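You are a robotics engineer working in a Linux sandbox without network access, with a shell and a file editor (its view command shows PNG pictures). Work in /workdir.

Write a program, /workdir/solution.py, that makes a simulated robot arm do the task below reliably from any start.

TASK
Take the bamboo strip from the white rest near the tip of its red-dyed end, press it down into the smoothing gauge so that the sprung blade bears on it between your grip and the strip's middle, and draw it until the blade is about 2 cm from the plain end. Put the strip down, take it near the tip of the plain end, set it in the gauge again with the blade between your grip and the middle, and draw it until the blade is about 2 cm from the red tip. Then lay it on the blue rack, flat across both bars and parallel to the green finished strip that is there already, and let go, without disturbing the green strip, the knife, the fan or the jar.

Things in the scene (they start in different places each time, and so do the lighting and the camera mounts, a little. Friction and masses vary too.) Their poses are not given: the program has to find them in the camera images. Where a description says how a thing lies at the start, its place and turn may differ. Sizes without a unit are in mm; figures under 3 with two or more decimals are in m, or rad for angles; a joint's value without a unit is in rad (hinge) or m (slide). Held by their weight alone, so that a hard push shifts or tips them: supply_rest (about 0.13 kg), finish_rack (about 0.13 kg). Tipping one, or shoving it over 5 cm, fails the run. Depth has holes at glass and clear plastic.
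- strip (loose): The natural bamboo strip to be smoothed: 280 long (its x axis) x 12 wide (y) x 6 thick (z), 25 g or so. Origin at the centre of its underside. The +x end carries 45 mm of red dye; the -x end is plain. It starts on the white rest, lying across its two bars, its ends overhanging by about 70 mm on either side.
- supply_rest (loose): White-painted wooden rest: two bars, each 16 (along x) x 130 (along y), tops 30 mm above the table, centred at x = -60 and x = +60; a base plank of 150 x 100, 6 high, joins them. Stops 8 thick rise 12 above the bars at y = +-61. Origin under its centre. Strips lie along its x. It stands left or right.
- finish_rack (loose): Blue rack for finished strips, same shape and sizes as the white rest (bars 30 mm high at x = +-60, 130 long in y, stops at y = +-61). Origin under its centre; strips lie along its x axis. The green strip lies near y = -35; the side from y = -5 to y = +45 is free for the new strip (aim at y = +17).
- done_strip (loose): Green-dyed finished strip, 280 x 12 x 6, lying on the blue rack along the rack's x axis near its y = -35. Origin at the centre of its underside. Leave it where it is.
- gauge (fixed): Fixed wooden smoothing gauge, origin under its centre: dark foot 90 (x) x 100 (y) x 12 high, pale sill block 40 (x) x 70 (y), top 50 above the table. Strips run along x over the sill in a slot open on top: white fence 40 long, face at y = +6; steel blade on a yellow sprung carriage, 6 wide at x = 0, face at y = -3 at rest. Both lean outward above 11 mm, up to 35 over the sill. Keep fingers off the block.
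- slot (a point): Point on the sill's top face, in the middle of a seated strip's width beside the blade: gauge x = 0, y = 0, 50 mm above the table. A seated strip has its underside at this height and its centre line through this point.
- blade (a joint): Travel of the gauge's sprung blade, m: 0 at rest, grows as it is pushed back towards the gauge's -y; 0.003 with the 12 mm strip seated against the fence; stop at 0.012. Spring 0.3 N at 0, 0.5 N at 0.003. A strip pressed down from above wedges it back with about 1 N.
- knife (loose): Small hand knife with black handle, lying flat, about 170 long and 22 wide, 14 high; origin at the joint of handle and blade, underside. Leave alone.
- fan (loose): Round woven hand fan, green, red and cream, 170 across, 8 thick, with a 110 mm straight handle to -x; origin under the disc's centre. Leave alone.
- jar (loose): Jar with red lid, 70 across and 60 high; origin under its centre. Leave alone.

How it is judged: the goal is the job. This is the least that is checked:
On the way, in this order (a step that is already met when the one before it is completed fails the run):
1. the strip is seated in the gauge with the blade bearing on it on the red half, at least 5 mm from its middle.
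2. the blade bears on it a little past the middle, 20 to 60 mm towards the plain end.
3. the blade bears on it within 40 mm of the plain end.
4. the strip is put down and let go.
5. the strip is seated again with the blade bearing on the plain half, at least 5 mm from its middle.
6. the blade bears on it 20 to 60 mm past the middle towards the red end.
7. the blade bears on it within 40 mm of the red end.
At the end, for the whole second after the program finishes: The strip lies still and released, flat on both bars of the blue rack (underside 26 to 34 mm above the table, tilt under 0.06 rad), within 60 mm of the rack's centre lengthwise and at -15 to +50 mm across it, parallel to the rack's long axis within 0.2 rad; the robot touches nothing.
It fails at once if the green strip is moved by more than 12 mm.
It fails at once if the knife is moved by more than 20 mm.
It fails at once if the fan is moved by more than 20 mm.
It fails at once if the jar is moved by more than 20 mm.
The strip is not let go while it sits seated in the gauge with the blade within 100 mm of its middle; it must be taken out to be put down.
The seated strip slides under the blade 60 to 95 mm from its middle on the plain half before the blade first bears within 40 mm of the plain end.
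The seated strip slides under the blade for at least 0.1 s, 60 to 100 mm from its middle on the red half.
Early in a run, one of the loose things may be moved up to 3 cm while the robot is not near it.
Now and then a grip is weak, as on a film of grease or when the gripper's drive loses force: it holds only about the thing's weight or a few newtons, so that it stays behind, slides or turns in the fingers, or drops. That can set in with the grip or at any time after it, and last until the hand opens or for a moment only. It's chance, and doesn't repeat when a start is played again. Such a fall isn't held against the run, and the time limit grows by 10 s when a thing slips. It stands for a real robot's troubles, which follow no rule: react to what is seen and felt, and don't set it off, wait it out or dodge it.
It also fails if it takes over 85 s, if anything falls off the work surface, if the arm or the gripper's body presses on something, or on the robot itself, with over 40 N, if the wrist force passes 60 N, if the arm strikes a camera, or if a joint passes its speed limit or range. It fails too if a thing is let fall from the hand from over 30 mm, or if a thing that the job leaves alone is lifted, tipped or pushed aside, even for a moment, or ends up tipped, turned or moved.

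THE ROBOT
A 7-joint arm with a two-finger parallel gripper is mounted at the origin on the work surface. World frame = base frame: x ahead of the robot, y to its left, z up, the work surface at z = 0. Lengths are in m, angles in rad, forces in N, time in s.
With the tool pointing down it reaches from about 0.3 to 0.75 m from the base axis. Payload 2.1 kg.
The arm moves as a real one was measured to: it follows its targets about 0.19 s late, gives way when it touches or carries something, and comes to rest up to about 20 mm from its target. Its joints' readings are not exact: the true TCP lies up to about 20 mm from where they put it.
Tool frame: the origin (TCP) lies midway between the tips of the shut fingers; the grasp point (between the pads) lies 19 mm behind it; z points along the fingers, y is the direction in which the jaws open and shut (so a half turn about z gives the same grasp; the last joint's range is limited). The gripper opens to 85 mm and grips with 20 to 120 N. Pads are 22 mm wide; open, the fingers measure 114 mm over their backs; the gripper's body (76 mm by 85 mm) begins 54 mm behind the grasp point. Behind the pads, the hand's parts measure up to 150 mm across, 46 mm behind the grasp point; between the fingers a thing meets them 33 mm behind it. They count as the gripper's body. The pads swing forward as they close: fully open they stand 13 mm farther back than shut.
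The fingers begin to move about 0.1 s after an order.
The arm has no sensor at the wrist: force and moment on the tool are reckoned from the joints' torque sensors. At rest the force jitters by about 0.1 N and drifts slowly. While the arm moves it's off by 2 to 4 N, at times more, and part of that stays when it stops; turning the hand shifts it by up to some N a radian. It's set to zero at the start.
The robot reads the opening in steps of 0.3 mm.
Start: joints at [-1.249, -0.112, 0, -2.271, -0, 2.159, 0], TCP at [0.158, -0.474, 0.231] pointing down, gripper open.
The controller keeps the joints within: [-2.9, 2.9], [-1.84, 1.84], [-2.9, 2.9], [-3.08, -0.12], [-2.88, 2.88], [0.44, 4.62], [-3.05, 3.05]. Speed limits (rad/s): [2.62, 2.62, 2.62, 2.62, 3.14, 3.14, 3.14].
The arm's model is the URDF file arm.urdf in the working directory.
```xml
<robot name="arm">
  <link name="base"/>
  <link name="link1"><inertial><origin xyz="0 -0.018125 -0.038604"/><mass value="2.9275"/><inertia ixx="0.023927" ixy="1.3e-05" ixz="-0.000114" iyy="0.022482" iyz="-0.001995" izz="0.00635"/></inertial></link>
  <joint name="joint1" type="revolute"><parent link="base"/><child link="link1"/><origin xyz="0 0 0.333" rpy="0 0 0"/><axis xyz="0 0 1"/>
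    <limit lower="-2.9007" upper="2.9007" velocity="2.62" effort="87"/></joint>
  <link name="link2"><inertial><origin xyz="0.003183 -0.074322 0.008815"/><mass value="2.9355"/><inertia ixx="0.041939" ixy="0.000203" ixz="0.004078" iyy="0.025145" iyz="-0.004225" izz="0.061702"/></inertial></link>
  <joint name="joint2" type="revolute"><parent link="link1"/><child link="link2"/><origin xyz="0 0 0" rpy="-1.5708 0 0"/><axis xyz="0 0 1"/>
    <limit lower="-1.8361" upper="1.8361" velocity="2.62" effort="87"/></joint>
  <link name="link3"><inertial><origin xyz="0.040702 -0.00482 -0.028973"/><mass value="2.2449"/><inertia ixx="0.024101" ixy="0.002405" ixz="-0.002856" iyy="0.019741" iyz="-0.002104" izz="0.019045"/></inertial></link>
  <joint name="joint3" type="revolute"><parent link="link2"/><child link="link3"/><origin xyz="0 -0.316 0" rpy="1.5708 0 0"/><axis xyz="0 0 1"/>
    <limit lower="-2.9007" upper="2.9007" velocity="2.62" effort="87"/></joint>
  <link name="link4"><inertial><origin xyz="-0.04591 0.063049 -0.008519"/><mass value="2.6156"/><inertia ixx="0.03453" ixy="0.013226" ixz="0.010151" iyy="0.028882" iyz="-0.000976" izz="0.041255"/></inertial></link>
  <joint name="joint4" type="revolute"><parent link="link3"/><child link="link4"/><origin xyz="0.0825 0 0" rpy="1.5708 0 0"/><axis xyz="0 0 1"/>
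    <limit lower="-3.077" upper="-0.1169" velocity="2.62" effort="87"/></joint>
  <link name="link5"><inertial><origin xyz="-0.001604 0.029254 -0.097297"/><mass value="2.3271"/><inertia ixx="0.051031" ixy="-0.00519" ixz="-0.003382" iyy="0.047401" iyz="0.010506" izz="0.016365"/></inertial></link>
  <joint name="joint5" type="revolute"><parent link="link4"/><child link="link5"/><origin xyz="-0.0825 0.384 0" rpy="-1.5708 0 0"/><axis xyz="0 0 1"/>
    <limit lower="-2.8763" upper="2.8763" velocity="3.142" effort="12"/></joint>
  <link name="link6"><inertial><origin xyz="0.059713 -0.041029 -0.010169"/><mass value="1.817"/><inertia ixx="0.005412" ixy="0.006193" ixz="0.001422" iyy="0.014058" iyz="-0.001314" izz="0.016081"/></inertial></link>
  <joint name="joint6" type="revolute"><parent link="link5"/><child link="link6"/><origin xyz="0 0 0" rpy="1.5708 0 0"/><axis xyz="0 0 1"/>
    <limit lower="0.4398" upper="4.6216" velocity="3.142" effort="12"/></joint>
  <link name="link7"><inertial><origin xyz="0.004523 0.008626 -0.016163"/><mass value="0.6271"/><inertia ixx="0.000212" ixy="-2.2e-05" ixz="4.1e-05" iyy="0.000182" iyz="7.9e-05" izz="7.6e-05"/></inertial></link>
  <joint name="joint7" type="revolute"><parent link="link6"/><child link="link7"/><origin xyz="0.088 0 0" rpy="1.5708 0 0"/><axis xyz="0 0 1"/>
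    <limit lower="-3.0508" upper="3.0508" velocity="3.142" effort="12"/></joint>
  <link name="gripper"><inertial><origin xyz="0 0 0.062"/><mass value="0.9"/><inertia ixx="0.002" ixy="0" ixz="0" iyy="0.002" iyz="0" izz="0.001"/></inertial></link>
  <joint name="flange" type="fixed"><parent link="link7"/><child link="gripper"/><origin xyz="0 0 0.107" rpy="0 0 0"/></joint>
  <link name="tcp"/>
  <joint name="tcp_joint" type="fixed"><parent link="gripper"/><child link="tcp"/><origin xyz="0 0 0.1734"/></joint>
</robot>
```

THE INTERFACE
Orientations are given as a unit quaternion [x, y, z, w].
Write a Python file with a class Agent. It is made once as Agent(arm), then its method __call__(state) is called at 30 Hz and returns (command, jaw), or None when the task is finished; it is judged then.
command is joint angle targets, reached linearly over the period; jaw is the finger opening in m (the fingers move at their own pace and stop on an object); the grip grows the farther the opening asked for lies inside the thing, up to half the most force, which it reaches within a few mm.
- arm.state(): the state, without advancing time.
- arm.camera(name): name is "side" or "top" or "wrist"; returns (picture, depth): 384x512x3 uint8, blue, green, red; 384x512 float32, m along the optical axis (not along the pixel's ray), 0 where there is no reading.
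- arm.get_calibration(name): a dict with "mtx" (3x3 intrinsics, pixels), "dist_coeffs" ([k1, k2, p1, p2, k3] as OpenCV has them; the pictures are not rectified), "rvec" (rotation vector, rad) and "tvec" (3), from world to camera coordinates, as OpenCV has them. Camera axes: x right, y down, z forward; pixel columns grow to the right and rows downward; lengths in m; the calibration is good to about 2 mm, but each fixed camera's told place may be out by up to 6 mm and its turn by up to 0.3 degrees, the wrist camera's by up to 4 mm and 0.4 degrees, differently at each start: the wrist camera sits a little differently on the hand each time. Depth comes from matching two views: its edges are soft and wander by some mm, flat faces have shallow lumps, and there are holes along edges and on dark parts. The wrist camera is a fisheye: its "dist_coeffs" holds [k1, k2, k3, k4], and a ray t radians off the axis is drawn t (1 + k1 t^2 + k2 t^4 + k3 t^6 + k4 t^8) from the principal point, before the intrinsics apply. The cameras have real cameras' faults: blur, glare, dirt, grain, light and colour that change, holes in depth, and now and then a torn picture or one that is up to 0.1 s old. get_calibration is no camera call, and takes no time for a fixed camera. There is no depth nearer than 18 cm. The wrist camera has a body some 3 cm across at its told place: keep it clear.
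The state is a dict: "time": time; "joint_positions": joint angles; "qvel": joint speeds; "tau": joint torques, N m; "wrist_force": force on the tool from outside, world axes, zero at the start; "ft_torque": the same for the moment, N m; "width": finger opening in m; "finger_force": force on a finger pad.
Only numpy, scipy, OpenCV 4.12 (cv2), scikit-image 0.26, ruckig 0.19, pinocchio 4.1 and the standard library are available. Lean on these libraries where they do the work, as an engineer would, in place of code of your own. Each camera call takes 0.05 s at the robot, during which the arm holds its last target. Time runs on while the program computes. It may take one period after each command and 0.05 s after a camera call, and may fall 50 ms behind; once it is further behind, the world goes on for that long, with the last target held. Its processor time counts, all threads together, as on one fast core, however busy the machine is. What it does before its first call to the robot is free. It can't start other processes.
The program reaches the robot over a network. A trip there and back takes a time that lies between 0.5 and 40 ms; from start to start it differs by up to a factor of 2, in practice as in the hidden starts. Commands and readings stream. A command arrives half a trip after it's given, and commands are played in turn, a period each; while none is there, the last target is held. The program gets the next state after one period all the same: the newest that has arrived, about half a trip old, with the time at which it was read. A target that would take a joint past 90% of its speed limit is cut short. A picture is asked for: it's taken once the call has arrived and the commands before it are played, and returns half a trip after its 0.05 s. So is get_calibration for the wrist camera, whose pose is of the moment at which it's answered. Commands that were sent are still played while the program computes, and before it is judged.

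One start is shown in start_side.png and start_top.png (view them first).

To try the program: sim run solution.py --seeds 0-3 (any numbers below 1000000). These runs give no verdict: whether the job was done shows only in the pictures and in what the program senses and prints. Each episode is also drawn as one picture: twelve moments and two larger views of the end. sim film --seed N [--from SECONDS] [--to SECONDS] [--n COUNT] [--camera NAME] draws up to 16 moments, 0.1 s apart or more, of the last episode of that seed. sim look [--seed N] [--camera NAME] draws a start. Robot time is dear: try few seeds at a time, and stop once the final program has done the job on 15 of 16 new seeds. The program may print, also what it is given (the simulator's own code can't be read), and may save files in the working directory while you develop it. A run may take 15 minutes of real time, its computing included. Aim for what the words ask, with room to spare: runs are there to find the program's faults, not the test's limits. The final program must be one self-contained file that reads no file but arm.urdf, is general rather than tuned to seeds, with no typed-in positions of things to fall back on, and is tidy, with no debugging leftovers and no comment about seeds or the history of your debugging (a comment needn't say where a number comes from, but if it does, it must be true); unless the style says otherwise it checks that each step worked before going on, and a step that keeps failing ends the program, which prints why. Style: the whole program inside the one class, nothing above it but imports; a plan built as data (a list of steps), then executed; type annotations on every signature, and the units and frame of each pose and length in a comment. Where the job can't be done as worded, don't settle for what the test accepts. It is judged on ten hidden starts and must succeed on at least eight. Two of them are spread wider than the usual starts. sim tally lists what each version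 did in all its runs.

View /workdir/start_side.png

View /workdir/start_top.png

```bash
cd /workdir; ls -la; sim --help; sim run --help; sim film --help; sim look --help; nproc; python3 -V; python3 -c "import matplotlib; print('mpl')"
```

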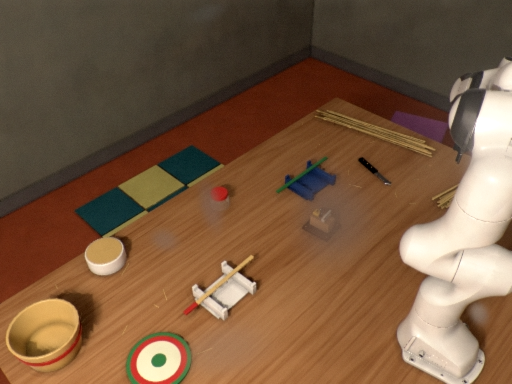

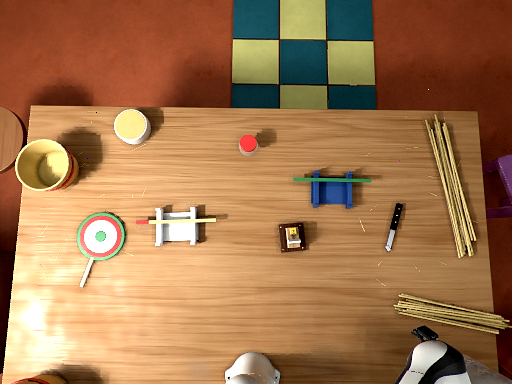

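```text
total 568
drwxr-xr-x  3 agent agent   4096 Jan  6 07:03 .
drwxr-xr-x 23 root  root    4096 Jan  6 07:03 ..
-rw-r--r--  1 agent agent   3548 Jan  1  1970 arm.urdf
drwxr-xr-x  2 agent agent   4096 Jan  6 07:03 pics
-rw-r--r--  1 agent agent 283806 Jan  1  1970 start_side.png
-rw-r--r--  1 agent agent 277933 Jan  1  1970 start_top.png
usage: sim [-h] {run,look,film,tally} ...

positional arguments:
  {run,look,film,tally}

options:
  -h, --help            show this help message and exit
usage: sim run [-h] [--seeds SEEDS] [--film] program

positional arguments:
  program

options:
  -h, --help     show this help message and exit
  --seeds SEEDS
  --film
usage: sim film [-h] [--seed SEED] [--from START] [--to STOP] [--n N]
                [--camera CAMERA]

options:
  -h, --help       show this help message and exit
  --seed SEED
  --from START
  --to STOP
  --n N
  --camera CAMERA
usage: sim look [-h] [--seed SEED] [--camera CAMERA]

options:
  -h, --help       show this help message and exit
  --seed SEED
  --camera CAMERA
4
Python 3.13.15
Traceback (most recent call last):
  File "<string>", line 1, in <module>
    import matplotlib; print('mpl')
    ^^^^^^^^^^^^^^^^^
ModuleNotFoundError: No module named 'matplotlib'
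```

```bash
cd /workdir; ls pics; for s in 1 2 3 4 5 6; do sim look --seed $s --camera top; done; sim look --seed 1 --camera wrist; ls pics; sim tally
```

```text
picture: /workdir/pics/look_1.png
picture: /workdir/pics/look_2.png
picture: /workdir/pics/look_3.png
picture: /workdir/pics/look_4.png
picture: /workdir/pics/look_5.png
picture: /workdir/pics/look_6.png
picture: /workdir/pics/look_7.png
look_1.png
look_2.png
look_3.png
look_4.png
look_5.png
look_6.png
look_7.png
no runs yet
```

```bash
cd /workdir; python3 -c "
import cv2,numpy as np
im=[cv2.imread(f'pics/look_{i}.png') for i in range(1,8)]
print([i.shape for i in im])
cv2.imwrite('m.png',np.vstack([np.hstack(im[:3]),np.hstack(im[3:6])]))
"
```

View /workdir/m.png

View /workdir/pics/look_7.png

```text
[(384, 512, 3), (384, 512, 3), (384, 512, 3), (384, 512, 3), (384, 512, 3), (384, 512, 3), (384, 512, 3)]
```

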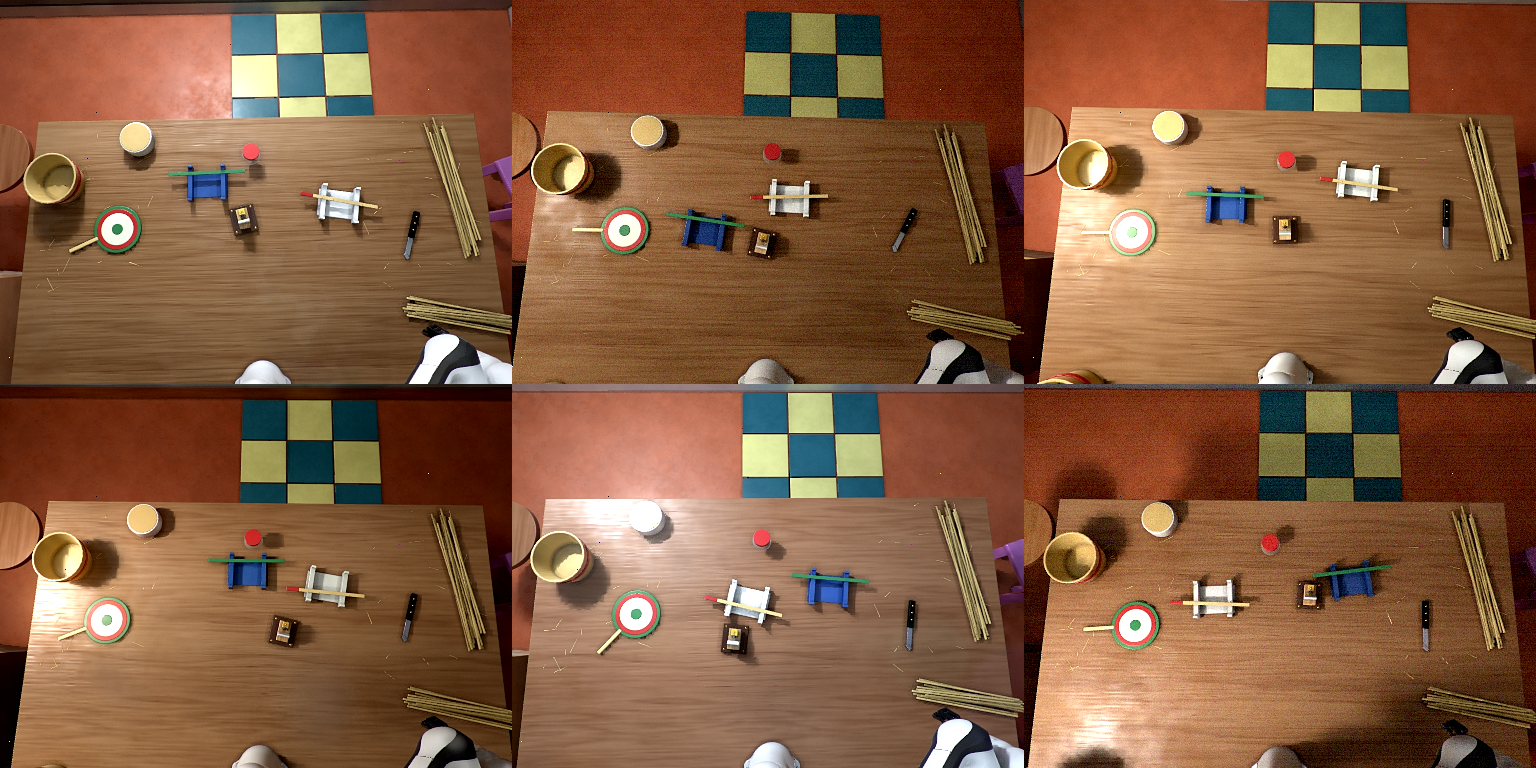

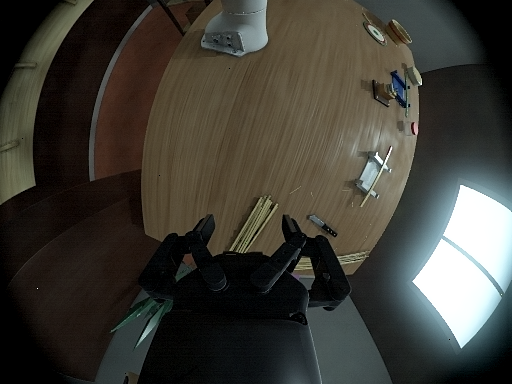

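```bash
cd /workdir; mkdir -p dev data; cat > dev/snap.py <<'E'
import numpy as np, pickle, os, time
class Agent:
    def __init__(s, arm): s.arm=arm
    def __call__(s, st):
        d={'state':st}
        for n in ('top','side','wrist'):
            d[n]=[s.arm.camera(n) for _ in range(3)]; d[n+'_cal']=s.arm.get_calibration(n)
        k=len([f for f in os.listdir('data') if f.startswith('snap')])
        fn=f'data/snap_{int(time.time()*1000)%10**8}.pkl'
        pickle.dump(d,open(fn,'wb')); print(fn, os.getcwd())
        print(s.arm.state()['time'])
        return None
E
time sim run dev/snap.py --seeds 0-11; ls data
```

```text
seed 0: ran (1.92 s)
  peaks (forces smoothed over 0.04 s; joint_speed as a share of its limit): {'wrist_N': 0.03, 'joint_speed': 0.0}
  printed:
    data/snap_19121312.pkl /workdir
    0.6167
seed 1: ran (1.87 s)
  peaks (forces smoothed over 0.04 s; joint_speed as a share of its limit): {'wrist_N': 0.03, 'joint_speed': 0.0}
  printed:
    data/snap_19119774.pkl /workdir
    0.5667
seed 2: ran (1.88 s)
  peaks (forces smoothed over 0.04 s; joint_speed as a share of its limit): {'wrist_N': 0.03, 'joint_speed': 0.0}
  printed:
    data/snap_19119916.pkl /workdir
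    0.575
seed 3: ran (1.89 s)
  peaks (forces smoothed over 0.04 s; joint_speed as a share of its limit): {'wrist_N': 0.03, 'joint_speed': 0.0}
  printed:
    data/snap_19119573.pkl /workdir
    0.5833
seed 4: ran (1.92 s)
  peaks (forces smoothed over 0.04 s; joint_speed as a share of its limit): {'wrist_N': 0.03, 'joint_speed': 0.0}
  printed:
    data/snap_19129250.pkl /workdir
    0.6167
seed 5: ran (1.85 s)
  peaks (forces smoothed over 0.04 s; joint_speed as a share of its limit): {'wrist_N': 0.03, 'joint_speed': 0.0}
  printed:
    data/snap_19130007.pkl /workdir
    0.55
seed 6: ran (1.91 s)
  peaks (forces smoothed over 0.04 s; joint_speed as a share of its limit): {'wrist_N': 0.03, 'joint_speed': 0.0}
  printed:
    data/snap_19130734.pkl /workdir
    0.6
seed 7: ran (1.86 s)
  peaks (forces smoothed over 0.04 s; joint_speed as a share of its limit): {'wrist_N': 0.03, 'joint_speed': 0.0}
  printed:
    data/snap_19133964.pkl /workdir
    0.5583
seed 8: ran (1.9 s)
  peaks (forces smoothed over 0.04 s; joint_speed as a share of its limit): {'wrist_N': 0.03, 'joint_speed': 0.0}
  printed:
    data/snap_19139852.pkl /workdir
    0.5917
seed 9: ran (1.92 s)
  peaks (forces smoothed over 0.04 s; joint_speed as a share of its limit): {'wrist_N': 0.03, 'joint_speed': 0.0}
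  printed:
    data/snap_19140841.pkl /workdir
    0.6167
seed 10: ran (1.92 s)
  peaks (forces smoothed over 0.04 s; joint_speed as a share of its limit): {'wrist_N': 0.03, 'joint_speed': 0.0}
  printed:
    data/snap_19141511.pkl /workdir
    0.6167
seed 11: ran (1.88 s)
  peaks (forces smoothed over 0.04 s; joint_speed as a share of its limit): {'wrist_N': 0.03, 'joint_speed': 0.0}
  printed:
    data/snap_19144567.pkl /workdir
    0.575
12 run
snap_19119573.pkl
snap_19119774.pkl
snap_19119916.pkl
snap_19121312.pkl
snap_19129250.pkl
snap_19130007.pkl
snap_19130734.pkl
snap_19133964.pkl
snap_19139852.pkl
snap_19140841.pkl
snap_19141511.pkl
snap_19144567.pkl

real	0m38.449s
user	0m0.059s
sys	0m0.005s
```

```bash
cd /workdir/data; i=0; for f in 19121312 19119774 19119916 19119573 19129250 19130007 19130734 19133964 19139852 19140841 19141511 19144567; do mv snap_$f.pkl s$i.pkl; i=$((i+1)); done; cd ..
cat > dev/a1.py <<'E'
import pickle,numpy as np,cv2,pinocchio as pin
np.set_printoptions(precision=4,suppress=True,linewidth=150)
m=pin.buildModelFromUrdf('arm.urdf');dd=m.createData();fid=m.getFrameId('tcp')
def fk(q):
    pin.framesForwardKinematics(m,dd,np.array(q));return dd.oMf[fid].homogeneous.copy()
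def pose(c):
    T=np.eye(4);T[:3,:3]=cv2.Rodrigues(np.array(c['rvec'],float))[0];T[:3,3]=np.ravel(c['tvec']);return np.linalg.inv(T)
if __name__=='__main__':
  for i in range(12):
    d=pickle.load(open(f'data/s{i}.pkl','rb'))
    if i==0:
        print(d['state']);print(fk(d['state']['joint_positions']))
        for n in('top','side','wrist'):print(d[n+'_cal'],pose(d[n+'_cal']),sep='\n')
    X=np.linalg.inv(fk(d['state']['joint_positions']))@pose(d['wrist_cal'])
    print(i,X[:3,3],cv2.Rodrigues(X[:3,:3])[0].ravel(),np.ravel(d['wrist_cal']['mtx'])[[0,4,2,5]],d['wrist_cal']['dist_coeffs'])
  print(X)
  ims=[]
  for i in range(12):
    d=pickle.load(open(f'data/s{i}.pkl','rb'))
    ims.append(cv2.resize(d['top'][0][0][120:300,110:410],None,fx=2,fy=2,interpolation=cv2.INTER_CUBIC))
  cv2.imwrite('m.png',np.vstack([np.hstack(ims[k:k+3]) for k in range(0,12,3)]))
E
python3 dev/a1.py
```

View /workdir/m.png

```text
{'time': 0.0, 'joint_positions': array([-1.249 , -0.1087,  0.    , -2.27  , -0.    ,  2.1593,  0.    ]), 'qvel': array([-0.0017, -0.001 , -0.0016, -0.0002,  0.0007,  0.0025, -0.    ]), 'tau': array([ -0.0075, -27.2096,  -0.1131,  22.9155,   0.6652,   2.3876,  -0.0401]), 'wrist_force': array([0., 0., 0.]), 'ft_torque': array([-0.0039, -0.0025, -0.0059]), 'finger_force': 0.0, 'width': 0.085425}
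[[ 0.3163 -0.9487 -0.0006  0.1582]
 [-0.9487 -0.3163  0.0019 -0.4744]
 [-0.002  -0.     -1.      0.2302]
 [ 0.      0.      0.      1.    ]]
{'mtx': array([[329.744,   0.   , 255.5  ],
       [  0.   , 329.744, 191.5  ],
       [  0.   ,   0.   ,   1.   ]]), 'dist_coeffs': array([-0.,  0.,  0.,  0.,  0.]), 'rvec': array([ 2.1241, -2.1393,  0.1882]), 'tvec': array([0.0085, 0.6437, 1.0906])}
[[-0.0073 -0.9849  0.1728  0.4456]
 [-1.      0.0069 -0.003   0.0073]
 [ 0.0018 -0.1728 -0.9849  1.1854]
 [ 0.      0.      0.      1.    ]]
{'mtx': array([[473.4933,   0.    , 251.1267],
       [  0.    , 473.4933, 210.38  ],
       [  0.    ,   0.    ,   1.    ]]), 'dist_coeffs': array([0.0107, 0.    , 0.    , 0.    , 0.    ]), 'rvec': array([ 1.0557, -2.4071,  1.0552]), 'tvec': array([0.4409, 0.3615, 1.2624])}
[[-0.6813 -0.5051  0.5298 -0.1859]
 [-0.7319  0.4577 -0.5047  0.7944]
 [ 0.0124 -0.7317 -0.6815  1.1194]
 [ 0.      0.      0.      1.    ]]
{'mtx': array([[122.  ,   0.  , 256.3 ],
       [  0.  , 121.76, 189.62],
       [  0.  ,   0.  ,   1.  ]]), 'dist_coeffs': array([ 0.1013, -0.0175,  0.    ,  0.    ]), 'rvec': array([-2.7851, -0.4517, -0.0737]), 'tvec': array([-0.0091, -0.5151,  0.222 ])}
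[[ 0.9487  0.2997  0.1004  0.1407]
 [ 0.3161 -0.8996 -0.3014 -0.3936]
 [ 0.      0.3177 -0.9482  0.3742]
 [ 0.      0.      0.      1.    ]]
0 [-0.0825 -0.009  -0.1438] [-0.2553  0.2553 -1.5555] [122.   121.76 256.3  189.62] [ 0.1013 -0.0175  0.      0.    ]
1 [-0.0825 -0.009  -0.1438] [-0.2553  0.2553 -1.5554] [122.   121.76 256.3  189.62] [ 0.1013 -0.0175  0.      0.    ]
2 [-0.0825 -0.009  -0.1438] [-0.2553  0.2553 -1.5554] [122.   121.76 256.3  189.62] [ 0.1013 -0.0175  0.      0.    ]
3 [-0.0825 -0.009  -0.1438] [-0.2553  0.2553 -1.5555] [122.   121.76 256.3  189.62] [ 0.1013 -0.0175  0.      0.    ]
4 [-0.0825 -0.009  -0.1438] [-0.2553  0.2553 -1.5554] [122.   121.76 256.3  189.62] [ 0.1013 -0.0175  0.      0.    ]
5 [-0.0825 -0.009  -0.1438] [-0.2554  0.2553 -1.5554] [122.   121.76 256.3  189.62] [ 0.1013 -0.0175  0.      0.    ]
6 [-0.0825 -0.009  -0.1438] [-0.2553  0.2553 -1.5555] [122.   121.76 256.3  189.62] [ 0.1013 -0.0175  0.      0.    ]
7 [-0.0825 -0.009  -0.1438] [-0.2554  0.2553 -1.5555] [122.   121.76 256.3  189.62] [ 0.1013 -0.0175  0.      0.    ]
8 [-0.0825 -0.009  -0.1438] [-0.2553  0.2552 -1.5555] [122.   121.76 256.3  189.62] [ 0.1013 -0.0175  0.      0.    ]
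9 [-0.0825 -0.009  -0.1438] [-0.2553  0.2552 -1.5554] [122.   121.76 256.3  189.62] [ 0.1013 -0.0175  0.      0.    ]
10 [-0.0825 -0.009  -0.1438] [-0.2554  0.2553 -1.5554] [122.   121.76 256.3  189.62] [ 0.1013 -0.0175  0.      0.    ]
11 [-0.0825 -0.009  -0.1438] [-0.2554  0.2553 -1.5555] [122.   121.76 256.3  189.62] [ 0.1013 -0.0175  0.      0.    ]
[[ 0.0002  0.9475  0.3196 -0.0825]
 [-1.      0.0002  0.0001 -0.009 ]
 [ 0.     -0.3196  0.9475 -0.1438]
 [ 0.      0.      0.      1.    ]]
```

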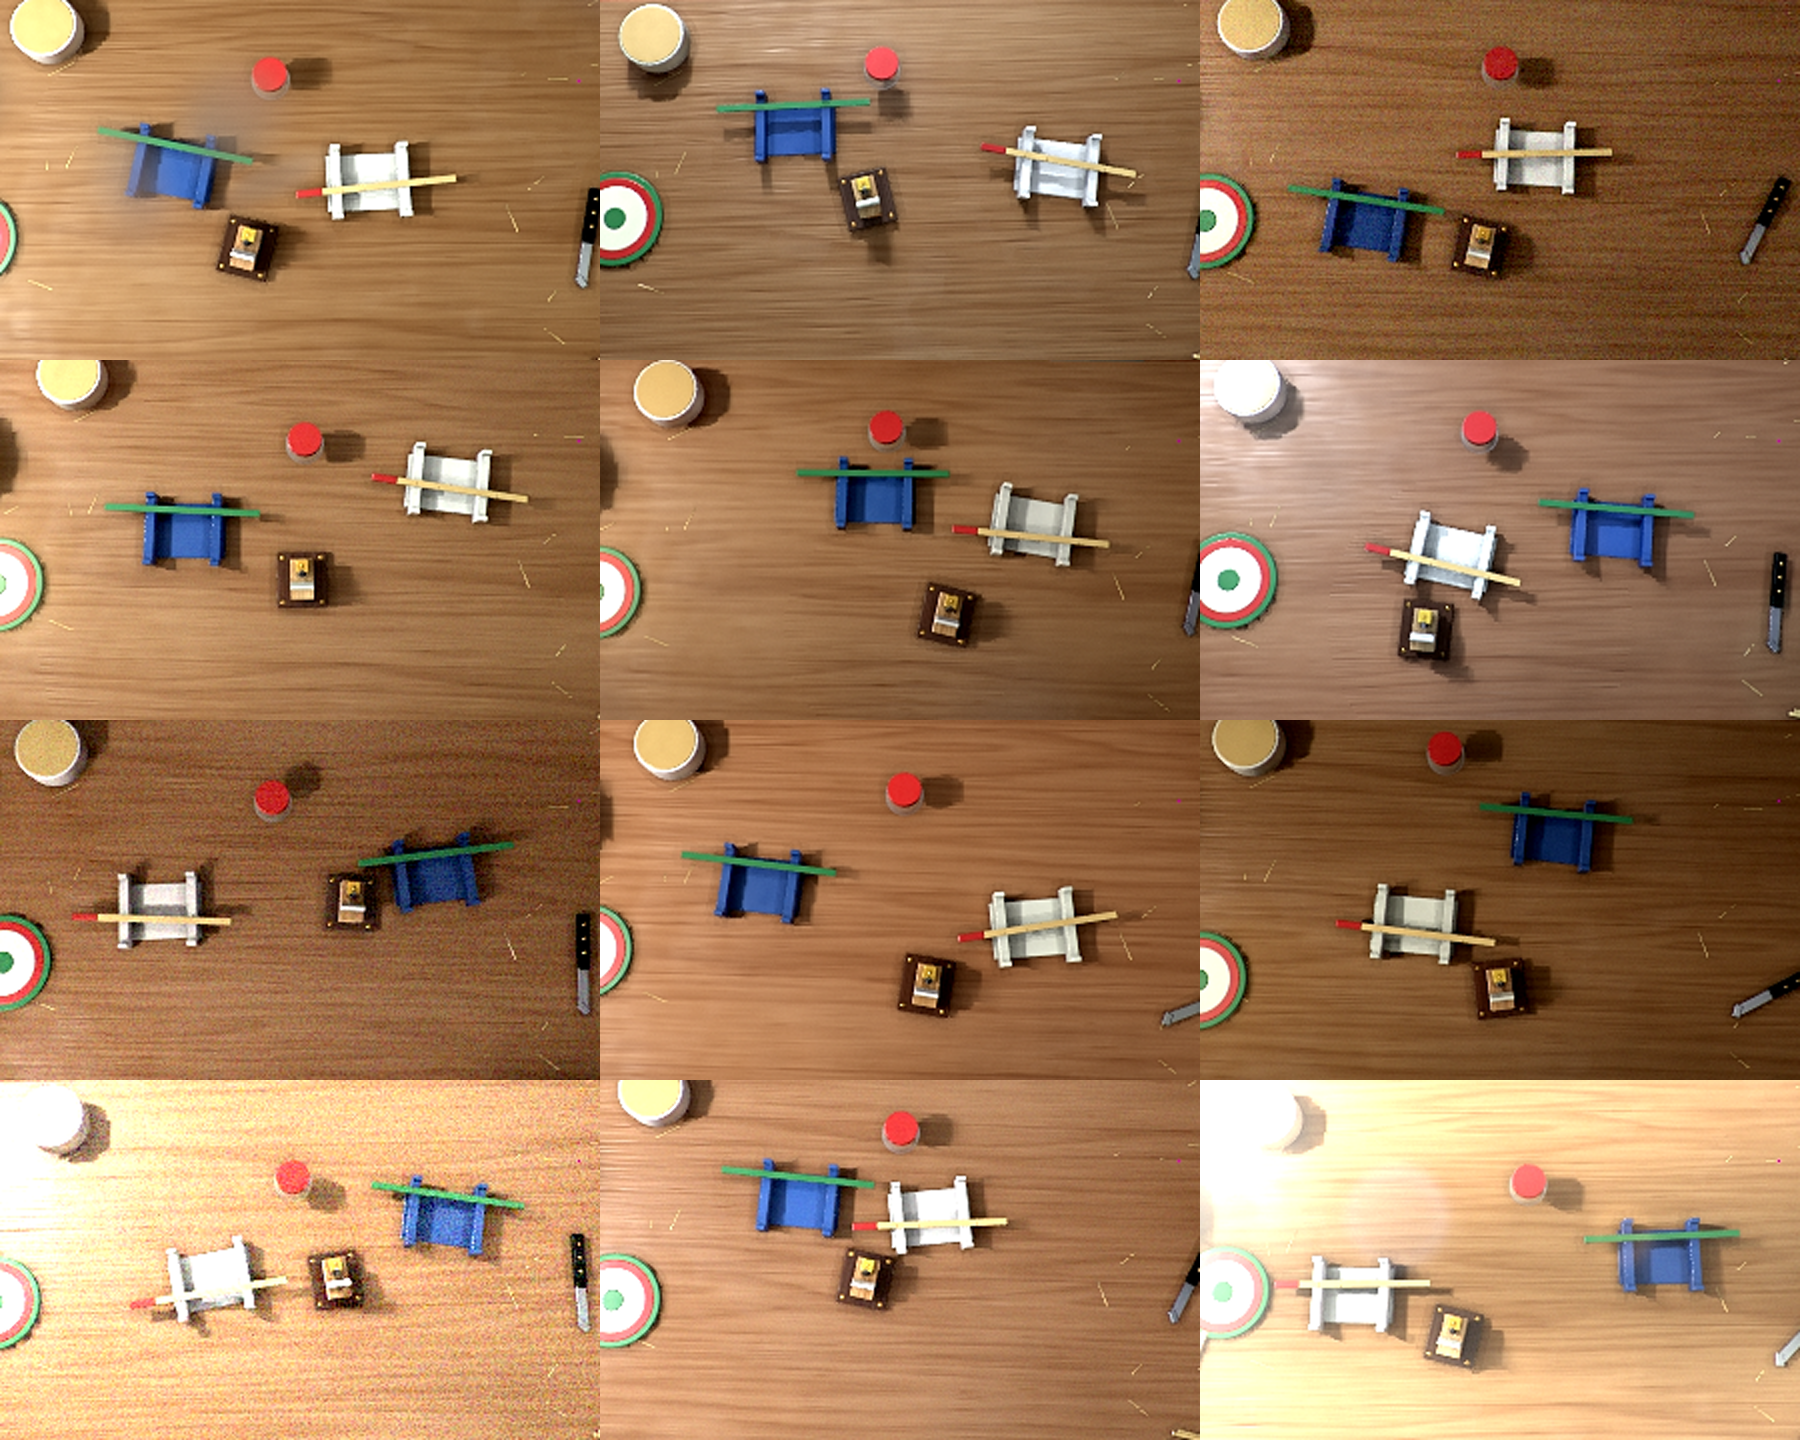

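```bash
cd /workdir; cat > dev/a2.py <<'E'
from a1 import *
def cloud(dep,c):
    K=c['mtx'];v,u=np.mgrid[:384,:512]
    p=cv2.undistortPoints(np.stack([u,v],-1).reshape(-1,1,2).astype(float),K,c['dist_coeffs']).reshape(384,512,2)
    P=np.dstack([p*dep[...,None],dep]);T=pose(c)
    return P@T[:3,:3].T+T[:3,3]
if __name__=='__main__':
  rows=[]
  for i in (0,6,9,11):
    d=pickle.load(open(f'data/s{i}.pkl','rb'));r=[]
    for n,sl in(('top',np.s_[120:300,110:410]),('side',np.s_[150:330,120:420])):
        im,dep=d[n][0];W=cloud(dep,d[n+'_cal'])
        z=cv2.applyColorMap(np.clip((W[...,2]+.02)/.1*255,0,255).astype(np.uint8),cv2.COLORMAP_TURBO);z[dep==0]=0
        if n=='side': r.append(im[sl])
        r.append(z[sl])
    rows.append(cv2.resize(np.hstack(r),None,fx=2,fy=2,interpolation=cv2.INTER_NEAREST))
  cv2.imwrite('m.png',np.vstack(rows))
E
python3 dev/a2.py
```

View /workdir/m.png

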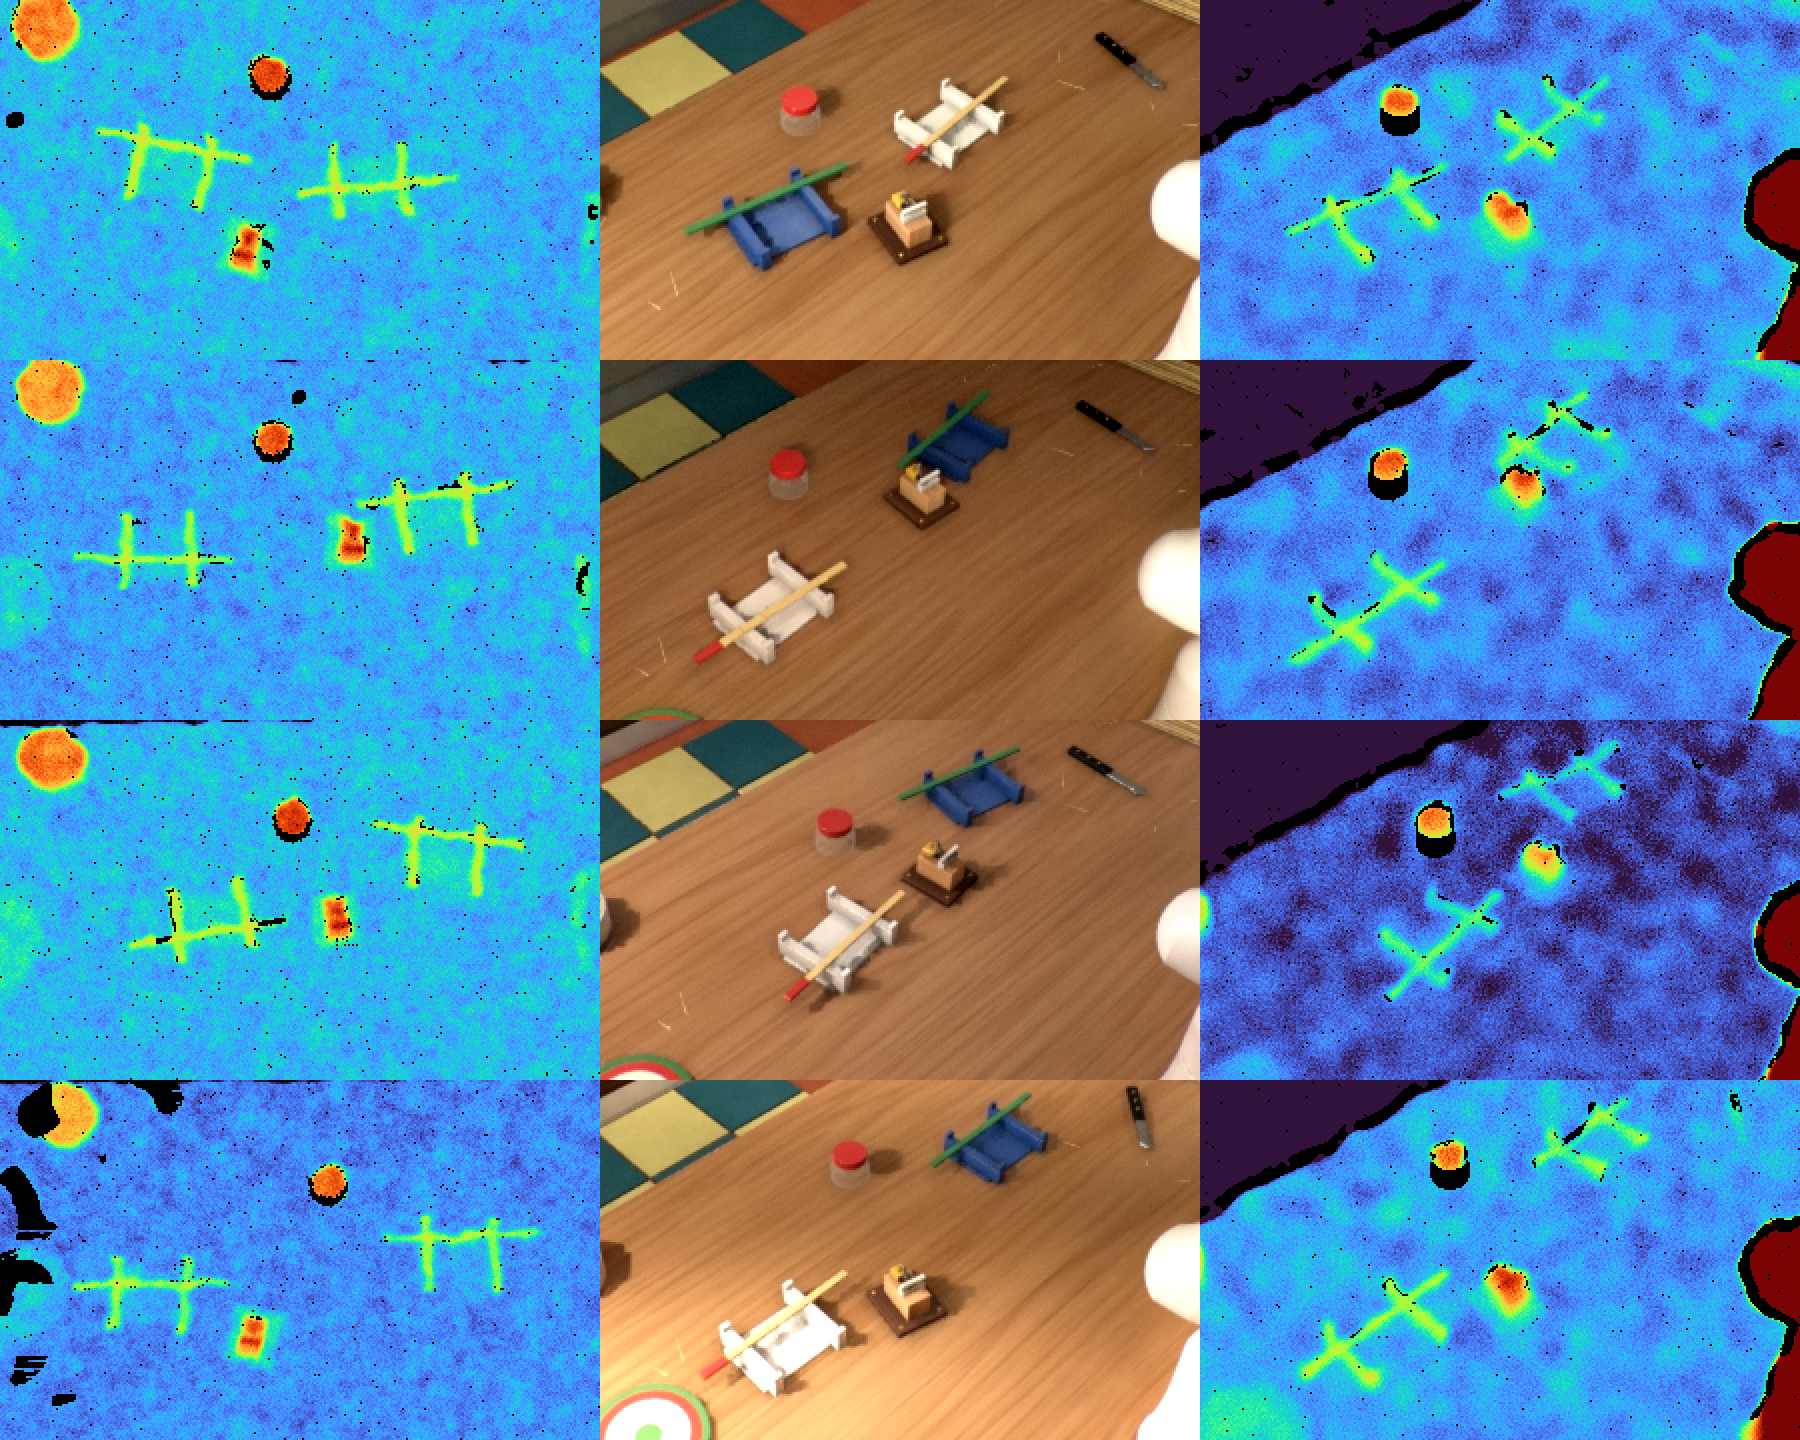

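```bash
cd /workdir; cat > dev/coarse.py <<'E'
import numpy as np,cv2,pickle,time
from scipy.optimize import minimize
from scipy.ndimage import map_coordinates
CELL=0.003;X0=0.2;Y0=-0.6;NX=220;NY=400
def pose(c):
    T=np.eye(4);T[:3,:3]=cv2.Rodrigues(np.array(c['rvec'],float))[0];T[:3,3]=np.ravel(c['tvec']);return np.linalg.inv(T)
def maps(shots,c,z0=0.033):
    K=c['mtx'];v,u=np.mgrid[:384,:512]
    p=cv2.undistortPoints(np.stack([u,v],-1).reshape(-1,1,2).astype(np.float32),K,c['dist_coeffs']).reshape(384,512,2)
    D=np.array([s[1] for s in shots]);n=(D>0).sum(0);dep=D.sum(0)/np.maximum(n,1)
    T=pose(c);W=np.dstack([p*dep[...,None],dep])@T[:3,:3].T+T[:3,3]
    s=W[::4,::4].reshape(-1,3);s=s[(abs(s[:,2])<.03)&(abs(s[:,0]-.45)<.3)&(abs(s[:,1])<.55)]
    A=np.c_[s[:,:2],np.ones(len(s))];k=np.ones(len(s),bool)
    for t in(.01,.006,.005):
        pl=np.linalg.lstsq(A[k],s[k,2],rcond=None)[0];k=abs(A@pl-s[:,2])<t
    H=(W[...,2]-W[...,:2]@pl[:2]-pl[2]).astype(np.float32);ok=(n>0).astype(np.float32)
    fill=cv2.blur(H*ok,(5,5))/np.maximum(cv2.blur(ok,(5,5)),1e-3);H=np.where(n>0,H,fill)
    gx,gy=np.mgrid[:NX,:NY];G=np.dstack([X0+gx*CELL,Y0+gy*CELL,0*gx]);G[...,2]=z0+G[...,:2]@pl[:2]+pl[2]
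    C=(G-T[:3,3])@T[:3,:3];uv=(C[...,:2]/C[...,2:]*K[0,0]+K[:2,2]).astype(np.float32)
    im=np.mean([s[0] for s in shots],0).astype(np.float32)
    return cv2.remap(H,uv,None,cv2.INTER_LINEAR),cv2.remap(im,uv,None,cv2.INTER_LINEAR),pl
def patch(boxes):
    P=[];w=[]
    for x,y,sx,sy,wt in boxes:
        a=np.arange(-sx/2+.0015,sx/2,.003);b=np.arange(-sy/2+.0015,sy/2,.003);a-=a.mean();b-=b.mean()
        g=np.stack(np.meshgrid(a+x,b+y),-1).reshape(-1,2);P.append(g);w.append(np.full(len(g),wt/len(g)))
    return np.vstack(P),np.concatenate(w)
def place(P,p):
    c,s=np.cos(p[2]),np.sin(p[2]);return P@np.array([[c,s],[-s,c]])+p[:2]
def sample(M,Q): return map_coordinates(M,((Q-[X0,Y0])/CELL).T,order=1)
def search(M,boxes,n,sep):
    P,w=patch(boxes);best=np.full(M.shape,-9.,np.float32);yaw=np.zeros(M.shape)
    r=int(np.linalg.norm(P,axis=1).max()/CELL)+2
    for a in np.arange(0,np.pi,np.pi/48):
        k=np.zeros((2*r+1,2*r+1),np.float32);ij=np.rint(place(P,np.array([0,0,a]))/CELL).astype(int)+r
        np.add.at(k,tuple(ij.T),w);s=cv2.filter2D(M,-1,k,borderType=cv2.BORDER_CONSTANT)
        yaw[s>best]=a;best=np.maximum(best,s)
    out=[]
    for _ in range(n):
        i,j=np.unravel_index(best.argmax(),best.shape);p=np.array([X0+i*CELL,Y0+j*CELL,yaw[i,j]])
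        res=minimize(lambda p:-sample(M,place(P,p))@w,p,method='Nelder-Mead',options=dict(initial_simplex=p+np.vstack([np.zeros(3),np.diag([.003,.003,.03])]),xatol=3e-4,fatol=1e-3))
        out.append((res.x,-res.fun));cv2.circle(best,(int(j),int(i)),int(sep/CELL),-9,-1)
    return out
RACK=[(s*.06,0,.014,.13,.5) for s in(-1,1)]+[(s*x,0,.012,.13,-.2) for s in(-1,1) for x in(.038,.082)]+[(s*.06,t*.075,.014,.015,-.05) for s in(-1,1) for t in (-1,1)]
STRIP=[(0,0,.28,.009,1)]+[(0,s*.018,.28,.009,-.4) for s in(-1,1)]+[(s*.152,0,.024,.009,-.1) for s in(-1,1)]
GAUGE=[(0,0,.04,.07,1)]+[(s*.036,0,.018,.1,-.3) for s in(-1,1)]+[(0,s*.05,.05,.015,-.2) for s in(-1,1)]
def scene(shots,c):
    H,I,pl=maps(shots,c)
    low=np.clip(H/.03,0,1)*(cv2.dilate(H,np.ones((3,3)))<.052)
    low=low.astype(np.float32)
    col=lambda p,b:np.array([sample(I[...,k],place(patch([b+(1,)])[0],p)).mean() for k in range(3)])
    racks=search(low,RACK,3,.1);strips=search(low,STRIP,3,.07)
    g=search((np.clip(H/.055,0,1)*(cv2.dilate(H,np.ones((15,15)))<.11)).astype(np.float32),GAUGE,3,.06)
    return H,I,racks,strips,g,col,pl
if __name__=='__main__':
  np.set_printoptions(precision=3,suppress=True,linewidth=150);ims=[]
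  for i in range(12):
    d=pickle.load(open(f'data/s{i}.pkl','rb'));t=time.process_time()
    H,I,racks,strips,g,col,pl=scene(d['top'][:2],d['top_cal']);print(i,time.process_time()-t,pl)
    for p,s in racks:print('  rack',p,round(s,2),col(p,(0,0,.1,.08)))
    for p,s in strips:print('  strip',p,round(s,2),col(p,(0,0,.1,.006)),col(p,(.118,0,.03,.006)),col(p,(-.118,0,.03,.006)))
    for p,s in g:print('  gauge',p,round(s,2),col(p,(0.035,0,.01,.08)),col(p,(0,0,.02,.02)))
E
python3 dev/coarse.py
```

```text
0 4.195981116 [-0.     0.002  0.004]
  rack [0.607 0.215 1.383] 0.7 [157.41  107.527  72.886]
  rack [ 0.581 -0.131  1.62 ] 0.62 [204.308 221.23  221.739]
  rack [0.628 0.334 1.385] 0.38 [118.67  157.962 194.018]
  strip [0.646 0.213 1.366] 0.69 [121.257 178.157  97.051] [122.476 181.069 122.193] [108.833 157.471 108.347]
  strip [ 0.571 -0.144  1.664] 0.67 [161.893 241.748 253.901] [ 64.059  68.351 241.761] [156.608 233.941 252.796]
  strip [ 0.571 -0.144  1.664] 0.67 [161.9   241.75  253.902] [ 64.055  68.361 241.738] [156.614 233.949 252.806]
  gauge [0.772 0.045 2.231] 0.85 [101.228 132.143 172.785] [ 72.041  80.846 238.813]
  gauge [0.465 0.084 1.295] 0.73 [37.922 60.469 93.19 ] [ 92.084 118.745 143.171]
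  gauge [0.834 0.449 0.123] 0.71 [0. 0. 0.] [161.181 250.866 254.999]
1 4.6683431319999995 [0.001 0.005 0.004]
  rack [ 0.597 -0.282  1.408] 0.7 [202.736 206.5   202.891]
  rack [0.683 0.195 1.571] 0.65 [138.627  85.473  44.83 ]
  rack [0.678 0.314 1.599] 0.35 [ 83.283 112.642 135.67 ]
  strip [ 0.608 -0.277  1.355] 0.65 [149.089 211.927 234.416] [ 56.952  54.648 196.519] [144.404 207.449 231.255]
  strip [0.718 0.201 1.598] 0.66 [113.729 164.201  78.238] [107.975 158.33   76.875] [109.177 156.365  76.336]
  strip [ 0.608 -0.277  1.354] 0.65 [149.088 211.924 234.411] [ 56.963  54.675 196.538] [144.331 207.356 231.165]
  gauge [0.79  0.034 1.313] 0.87 [112.138 135.876 179.796] [ 96.6    89.854 252.765]
  gauge [0.551 0.066 1.734] 0.77 [50.036 60.811 80.409] [ 89.086 106.272 116.3  ]
  gauge [0.827 0.48  2.159] 0.61 [ 79.415 108.34  142.97 ] [154.616 221.276 248.957]
2 4.843053711 [0.004 0.001 0.003]
  rack [0.511 0.227 1.459] 0.67 [77.023 46.593 19.342]
  rack [ 0.63  -0.074  1.513] 0.62 [143.617 160.492 167.573]
  rack [0.497 0.105 1.473] 0.44 [31.54  61.867 86.588]
  strip [0.546 0.229 1.435] 0.68 [ 72.709 127.402  50.559] [ 80.61  134.044  65.878] [ 61.666 116.173  44.834]
  strip [ 0.634 -0.069  1.619] 0.66 [107.889 174.995 205.243] [ 25.011  28.563 168.207] [103.47  167.321 197.018]
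  strip [ 0.566 -0.008  3.054] 0.46 [117.329 139.791 161.397] [11.934 15.795 24.611] [193.068 201.504 204.027]
  gauge [ 0.798 -0.007  1.717] 0.86 [ 52.597  84.221 123.749] [ 27.433  27.168 164.308]
  gauge [0.466 0.022 1.451] 0.75 [13.212 28.672 60.523] [ 72.607 102.157 127.578]
  gauge [0.834 0.453 0.161] 0.7 [0. 0. 0.] [121.545 191.541 230.141]
3 4.697511210000002 [ 0.    -0.003  0.001]
  rack [0.578 0.225 1.571] 0.69 [133.223  87.638  46.752]
  rack [ 0.674 -0.253  1.516] 0.66 [182.315 201.422 204.883]
  rack [0.577 0.346 1.596] 0.36 [107.274 151.886 189.447]
  strip [ 0.662 -0.258  1.45 ] 0.67 [137.79  210.892 241.442] [ 46.902  51.32  211.174] [125.627 198.337 229.527]
  strip [0.611 0.225 1.546] 0.67 [109.299 172.407  81.237] [116.933 182.323  97.008] [ 92.314 155.537  71.607]
  strip [ 0.671 -0.192  1.466] 0.47 [125.276 189.206 240.361] [ 72.99  116.312 164.915] [139.079 202.832 228.239]
  gauge [0.743 0.009 1.479] 0.84 [ 80.274 117.631 167.658] [ 53.03   56.874 235.976]
  gauge [0.494 0.011 1.699] 0.73 [ 40.194  63.51  101.536] [101.88  136.294 157.998]
  gauge [0.832 0.444 0.173] 0.71 [4.096 6.257 6.296] [163.818 252.378 255.   ]
4 4.703898972000001 [-0.    -0.    -0.001]
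  rack [ 0.615 -0.235  1.421] 0.66 [131.478 150.483 155.953]
  rack [0.668 0.054 1.528] 0.58 [92.865 53.634 21.286]
  rack [ 0.764 -0.006  0.   ] 0.37 [ 37.36   57.876 107.455]
  strip [0.704 0.058 1.571] 0.72 [ 66.348 114.797  43.723] [ 64.704 117.323  47.71 ] [ 53.336 102.916  40.029]
  strip [ 0.59  -0.228  1.492] 0.7 [107.688 170.111 200.043] [ 30.355  34.191 168.215] [103.819 164.746 193.652]
  strip [0.704 0.06  1.571] 0.72 [ 66.476 114.925  43.792] [ 64.759 117.351  47.783] [ 53.513 103.11   39.94 ]
  gauge [0.789 0.034 1.722] 0.88 [ 63.804  94.163 135.254] [ 32.583  34.797 191.583]
  gauge [ 0.451 -0.078  1.271] 0.72 [18.72  35.271 67.262] [ 56.117  79.591 103.786]
  gauge [0.826 0.467 2.18 ] 0.61 [ 86.178 127.819 180.361] [125.252 197.905 238.965]
5 4.191894643000001 [ 0.002  0.001 -0.002]
  rack [ 0.595 -0.21   1.466] 0.67 [136.101  79.271  38.14 ]
  rack [0.546 0.08  1.332] 0.65 [210.687 216.578 212.959]
  rack [ 0.609 -0.09   1.46 ] 0.34 [ 93.788 116.881 138.896]
  strip [0.53  0.098 1.332] 0.67 [177.076 239.408 251.092] [ 84.336  77.606 215.521] [172.997 236.302 251.163]
  strip [ 0.625 -0.213  1.473] 0.68 [105.821 148.722  60.82 ] [102.102 150.136  62.128] [ 96.159 139.12   59.962]
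  strip [0.53  0.098 1.332] 0.67 [177.083 239.414 251.095] [ 84.354  77.621 215.534] [172.998 236.3   251.16 ]
  gauge [0.776 0.027 1.796] 0.86 [118.378 133.777 169.732] [ 81.206  72.546 241.386]
  gauge [0.418 0.129 1.338] 0.78 [44.063 55.88  79.568] [115.319 127.207 135.726]
  gauge [0.833 0.432 0.196] 0.67 [6.296 6.296 6.296] [250.392 254.003 254.186]
6 4.491779756999996 [ 0.001 -0.004  0.002]
  rack [ 0.638 -0.254  1.681] 0.66 [82.057 50.72  22.649]
  rack [0.566 0.237 1.621] 0.64 [164.949 182.346 193.458]
  rack [ 0.62  -0.136  1.728] 0.47 [27.558 49.64  65.629]
  strip [ 0.67  -0.253  1.713] 0.68 [ 64.975 112.779  43.063] [ 67.618 121.599  49.58 ] [ 53.693 106.19   36.804]
  strip [0.548 0.246 1.571] 0.66 [153.791 227.003 252.765] [ 67.192  76.815 225.108] [142.027 211.194 244.819]
  strip [ 0.67  -0.253  1.713] 0.68 [ 64.949 112.822  43.037] [ 67.54  121.595  49.327] [ 53.686 106.179  36.822]
  gauge [0.768 0.038 1.261] 0.84 [ 52.914  81.697 143.506] [ 35.5    38.218 205.638]
  gauge [ 0.584 -0.105  1.571] 0.76 [28.29  46.82  77.448] [ 64.077  80.311 105.45 ]
  gauge [0.825 0.466 2.216] 0.62 [ 59.86   97.187 151.124] [114.313 187.064 226.708]
7 4.9127977080000065 [ 0.004 -0.001 -0.008]
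  rack [0.602 0.264 1.515] 0.7 [129.288  84.646  48.264]
  rack [ 0.54  -0.227  1.653] 0.66 [162.329 186.226 191.005]
  rack [0.61  0.383 1.536] 0.38 [101.53  144.556 191.156]
  strip [0.638 0.27  1.483] 0.69 [ 95.602 154.775  70.602] [ 94.076 157.892  77.438] [ 82.348 144.372  63.832]
  strip [ 0.538 -0.232  1.744] 0.65 [125.573 195.149 229.283] [ 38.36   41.147 199.236] [119.416 188.408 222.884]
  strip [0.638 0.27  1.482] 0.69 [ 95.592 154.779  70.595] [ 94.092 157.929  77.366] [ 82.337 144.363  63.825]
  gauge [0.779 0.01  1.869] 0.85 [ 80.751 113.435 165.42 ] [ 45.954  48.737 240.808]
  gauge [ 0.435 -0.039  1.453] 0.77 [20.955 44.032 84.96 ] [ 56.959  93.576 125.14 ]
  gauge [0.832 0.432 0.22 ] 0.64 [ 6.724 10.729 12.321] [135.69  215.036 247.783]
8 4.260363939999998 [0. 0. 0.]
  rack [0.535 0.132 1.496] 0.65 [121.735 147.288 153.997]
  rack [ 0.707 -0.116  1.463] 0.63 [53.373 29.14   7.308]
  rack [0.546 0.251 1.499] 0.36 [ 42.733  76.81  123.47 ]
  strip [ 0.741 -0.119  1.493] 0.68 [42.488 87.633 25.823] [41.992 91.324 29.38 ] [34.041 79.346 25.222]
  strip [0.52  0.128 1.472] 0.66 [104.838 170.165 203.086] [ 21.865  26.678 166.461] [100.27  164.007 197.105]
  strip [0.513 0.066 1.501] 0.46 [ 99.734 163.494 195.773] [108.905 170.876 201.433] [10.015 39.084 74.244]
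  gauge [0.839 0.087 0.   ] 0.79 [0. 0. 0.] [ 15.35   18.582 161.327]
  gauge [ 0.424 -0.023  1.667] 0.76 [ 4.28  19.369 55.376] [46.012 71.293 97.19 ]
  gauge [0.83  0.435 0.078] 0.67 [0. 0. 0.] [ 94.824 161.904 197.791]
9 4.822951709999998 [ 0.003 -0.     0.004]
  rack [0.561 0.158 1.737] 0.67 [232.424 237.94  239.165]
  rack [ 0.663 -0.269  1.432] 0.64 [160.283 108.548  67.321]
  rack [0.544 0.278 1.693] 0.36 [156.966 206.51  251.442]
  strip [ 0.701 -0.277  1.397] 0.67 [131.892 207.693 111.294] [129.253 209.436 109.644] [121.839 197.591 109.415]
  strip [0.535 0.163 1.698] 0.62 [237.974 254.844 254.941] [116.41  118.468 254.96 ] [219.502 251.332 252.952]
  strip [ 0.701 -0.277  1.396] 0.67 [131.913 207.717 111.28 ] [129.197 209.369 109.809] [121.837 197.62  109.354]
  gauge [0.739 0.008 1.733] 0.87 [149.055 199.729 250.196] [ 97.733 102.089 254.679]
  gauge [ 0.555 -0.066  1.75 ] 0.78 [ 51.01   82.607 130.434] [131.426 158.998 182.783]
  gauge [0.834 0.451 0.114] 0.68 [0. 0. 0.] [254.996 255.    255.   ]
10 4.1517884559999985 [ 0.     0.004 -0.008]
  rack [0.668 0.172 1.514] 0.69 [174.683 106.022  59.683]
  rack [ 0.642 -0.071  1.695] 0.63 [213.665 225.966 227.445]
  rack [0.66  0.053 1.546] 0.58 [ 78.516 108.67  143.243]
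  strip [ 0.627 -0.069  1.636] 0.69 [178.695 252.542 254.214] [ 71.623  72.403 249.818] [172.52  250.426 253.887]
  strip [0.706 0.177 1.482] 0.68 [119.318 175.47   80.707] [121.132 187.971  94.363] [ 98.525 158.823  85.593]
  strip [0.701 0.126 1.486] 0.5 [116.137 170.161  78.648] [114.283 177.318  81.863] [129.386 150.787 178.439]
  gauge [ 0.801 -0.012  1.267] 0.85 [ 93.564 126.937 187.498] [ 65.19   64.656 250.951]
  gauge [0.525 0.047 1.401] 0.75 [ 61.644  82.095 119.651] [105.989 139.871 172.992]
  gauge [0.834 0.464 3.028] 0.68 [131.22  162.018 208.755] [183.848 255.    255.   ]
11 4.5341959 [-0.002 -0.    -0.001]
  rack [ 0.584 -0.279  1.571] 0.68 [173.229 140.982 111.137]
  rack [0.518 0.281 1.522] 0.61 [232.324 238.432 238.562]
  rack [0.522 0.403 1.535] 0.38 [204.061 225.556 241.155]
  strip [0.536 0.28  1.571] 0.65 [230.781 254.912 254.968] [200.499 207.446 255.   ] [229.01 255.   255.  ]
  strip [ 0.617 -0.282  1.599] 0.62 [154.105 213.587 139.952] [159.06  220.664 164.82 ] [140.613 204.84  122.39 ]
  strip [0.536 0.28  1.571] 0.65 [230.784 254.912 254.968] [200.51  207.437 255.   ] [229.015 255.    255.   ]
  gauge [ 0.718 -0.044  1.09 ] 0.86 [157.344 203.28  249.808] [130.66  134.558 255.   ]
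  gauge [0.442 0.098 1.337] 0.74 [119.55  141.743 173.988] [178.398 212.183 225.952]
  gauge [0.832 0.472 3.017] 0.66 [247.435 254.293 255.   ] [255. 255. 255.]
```

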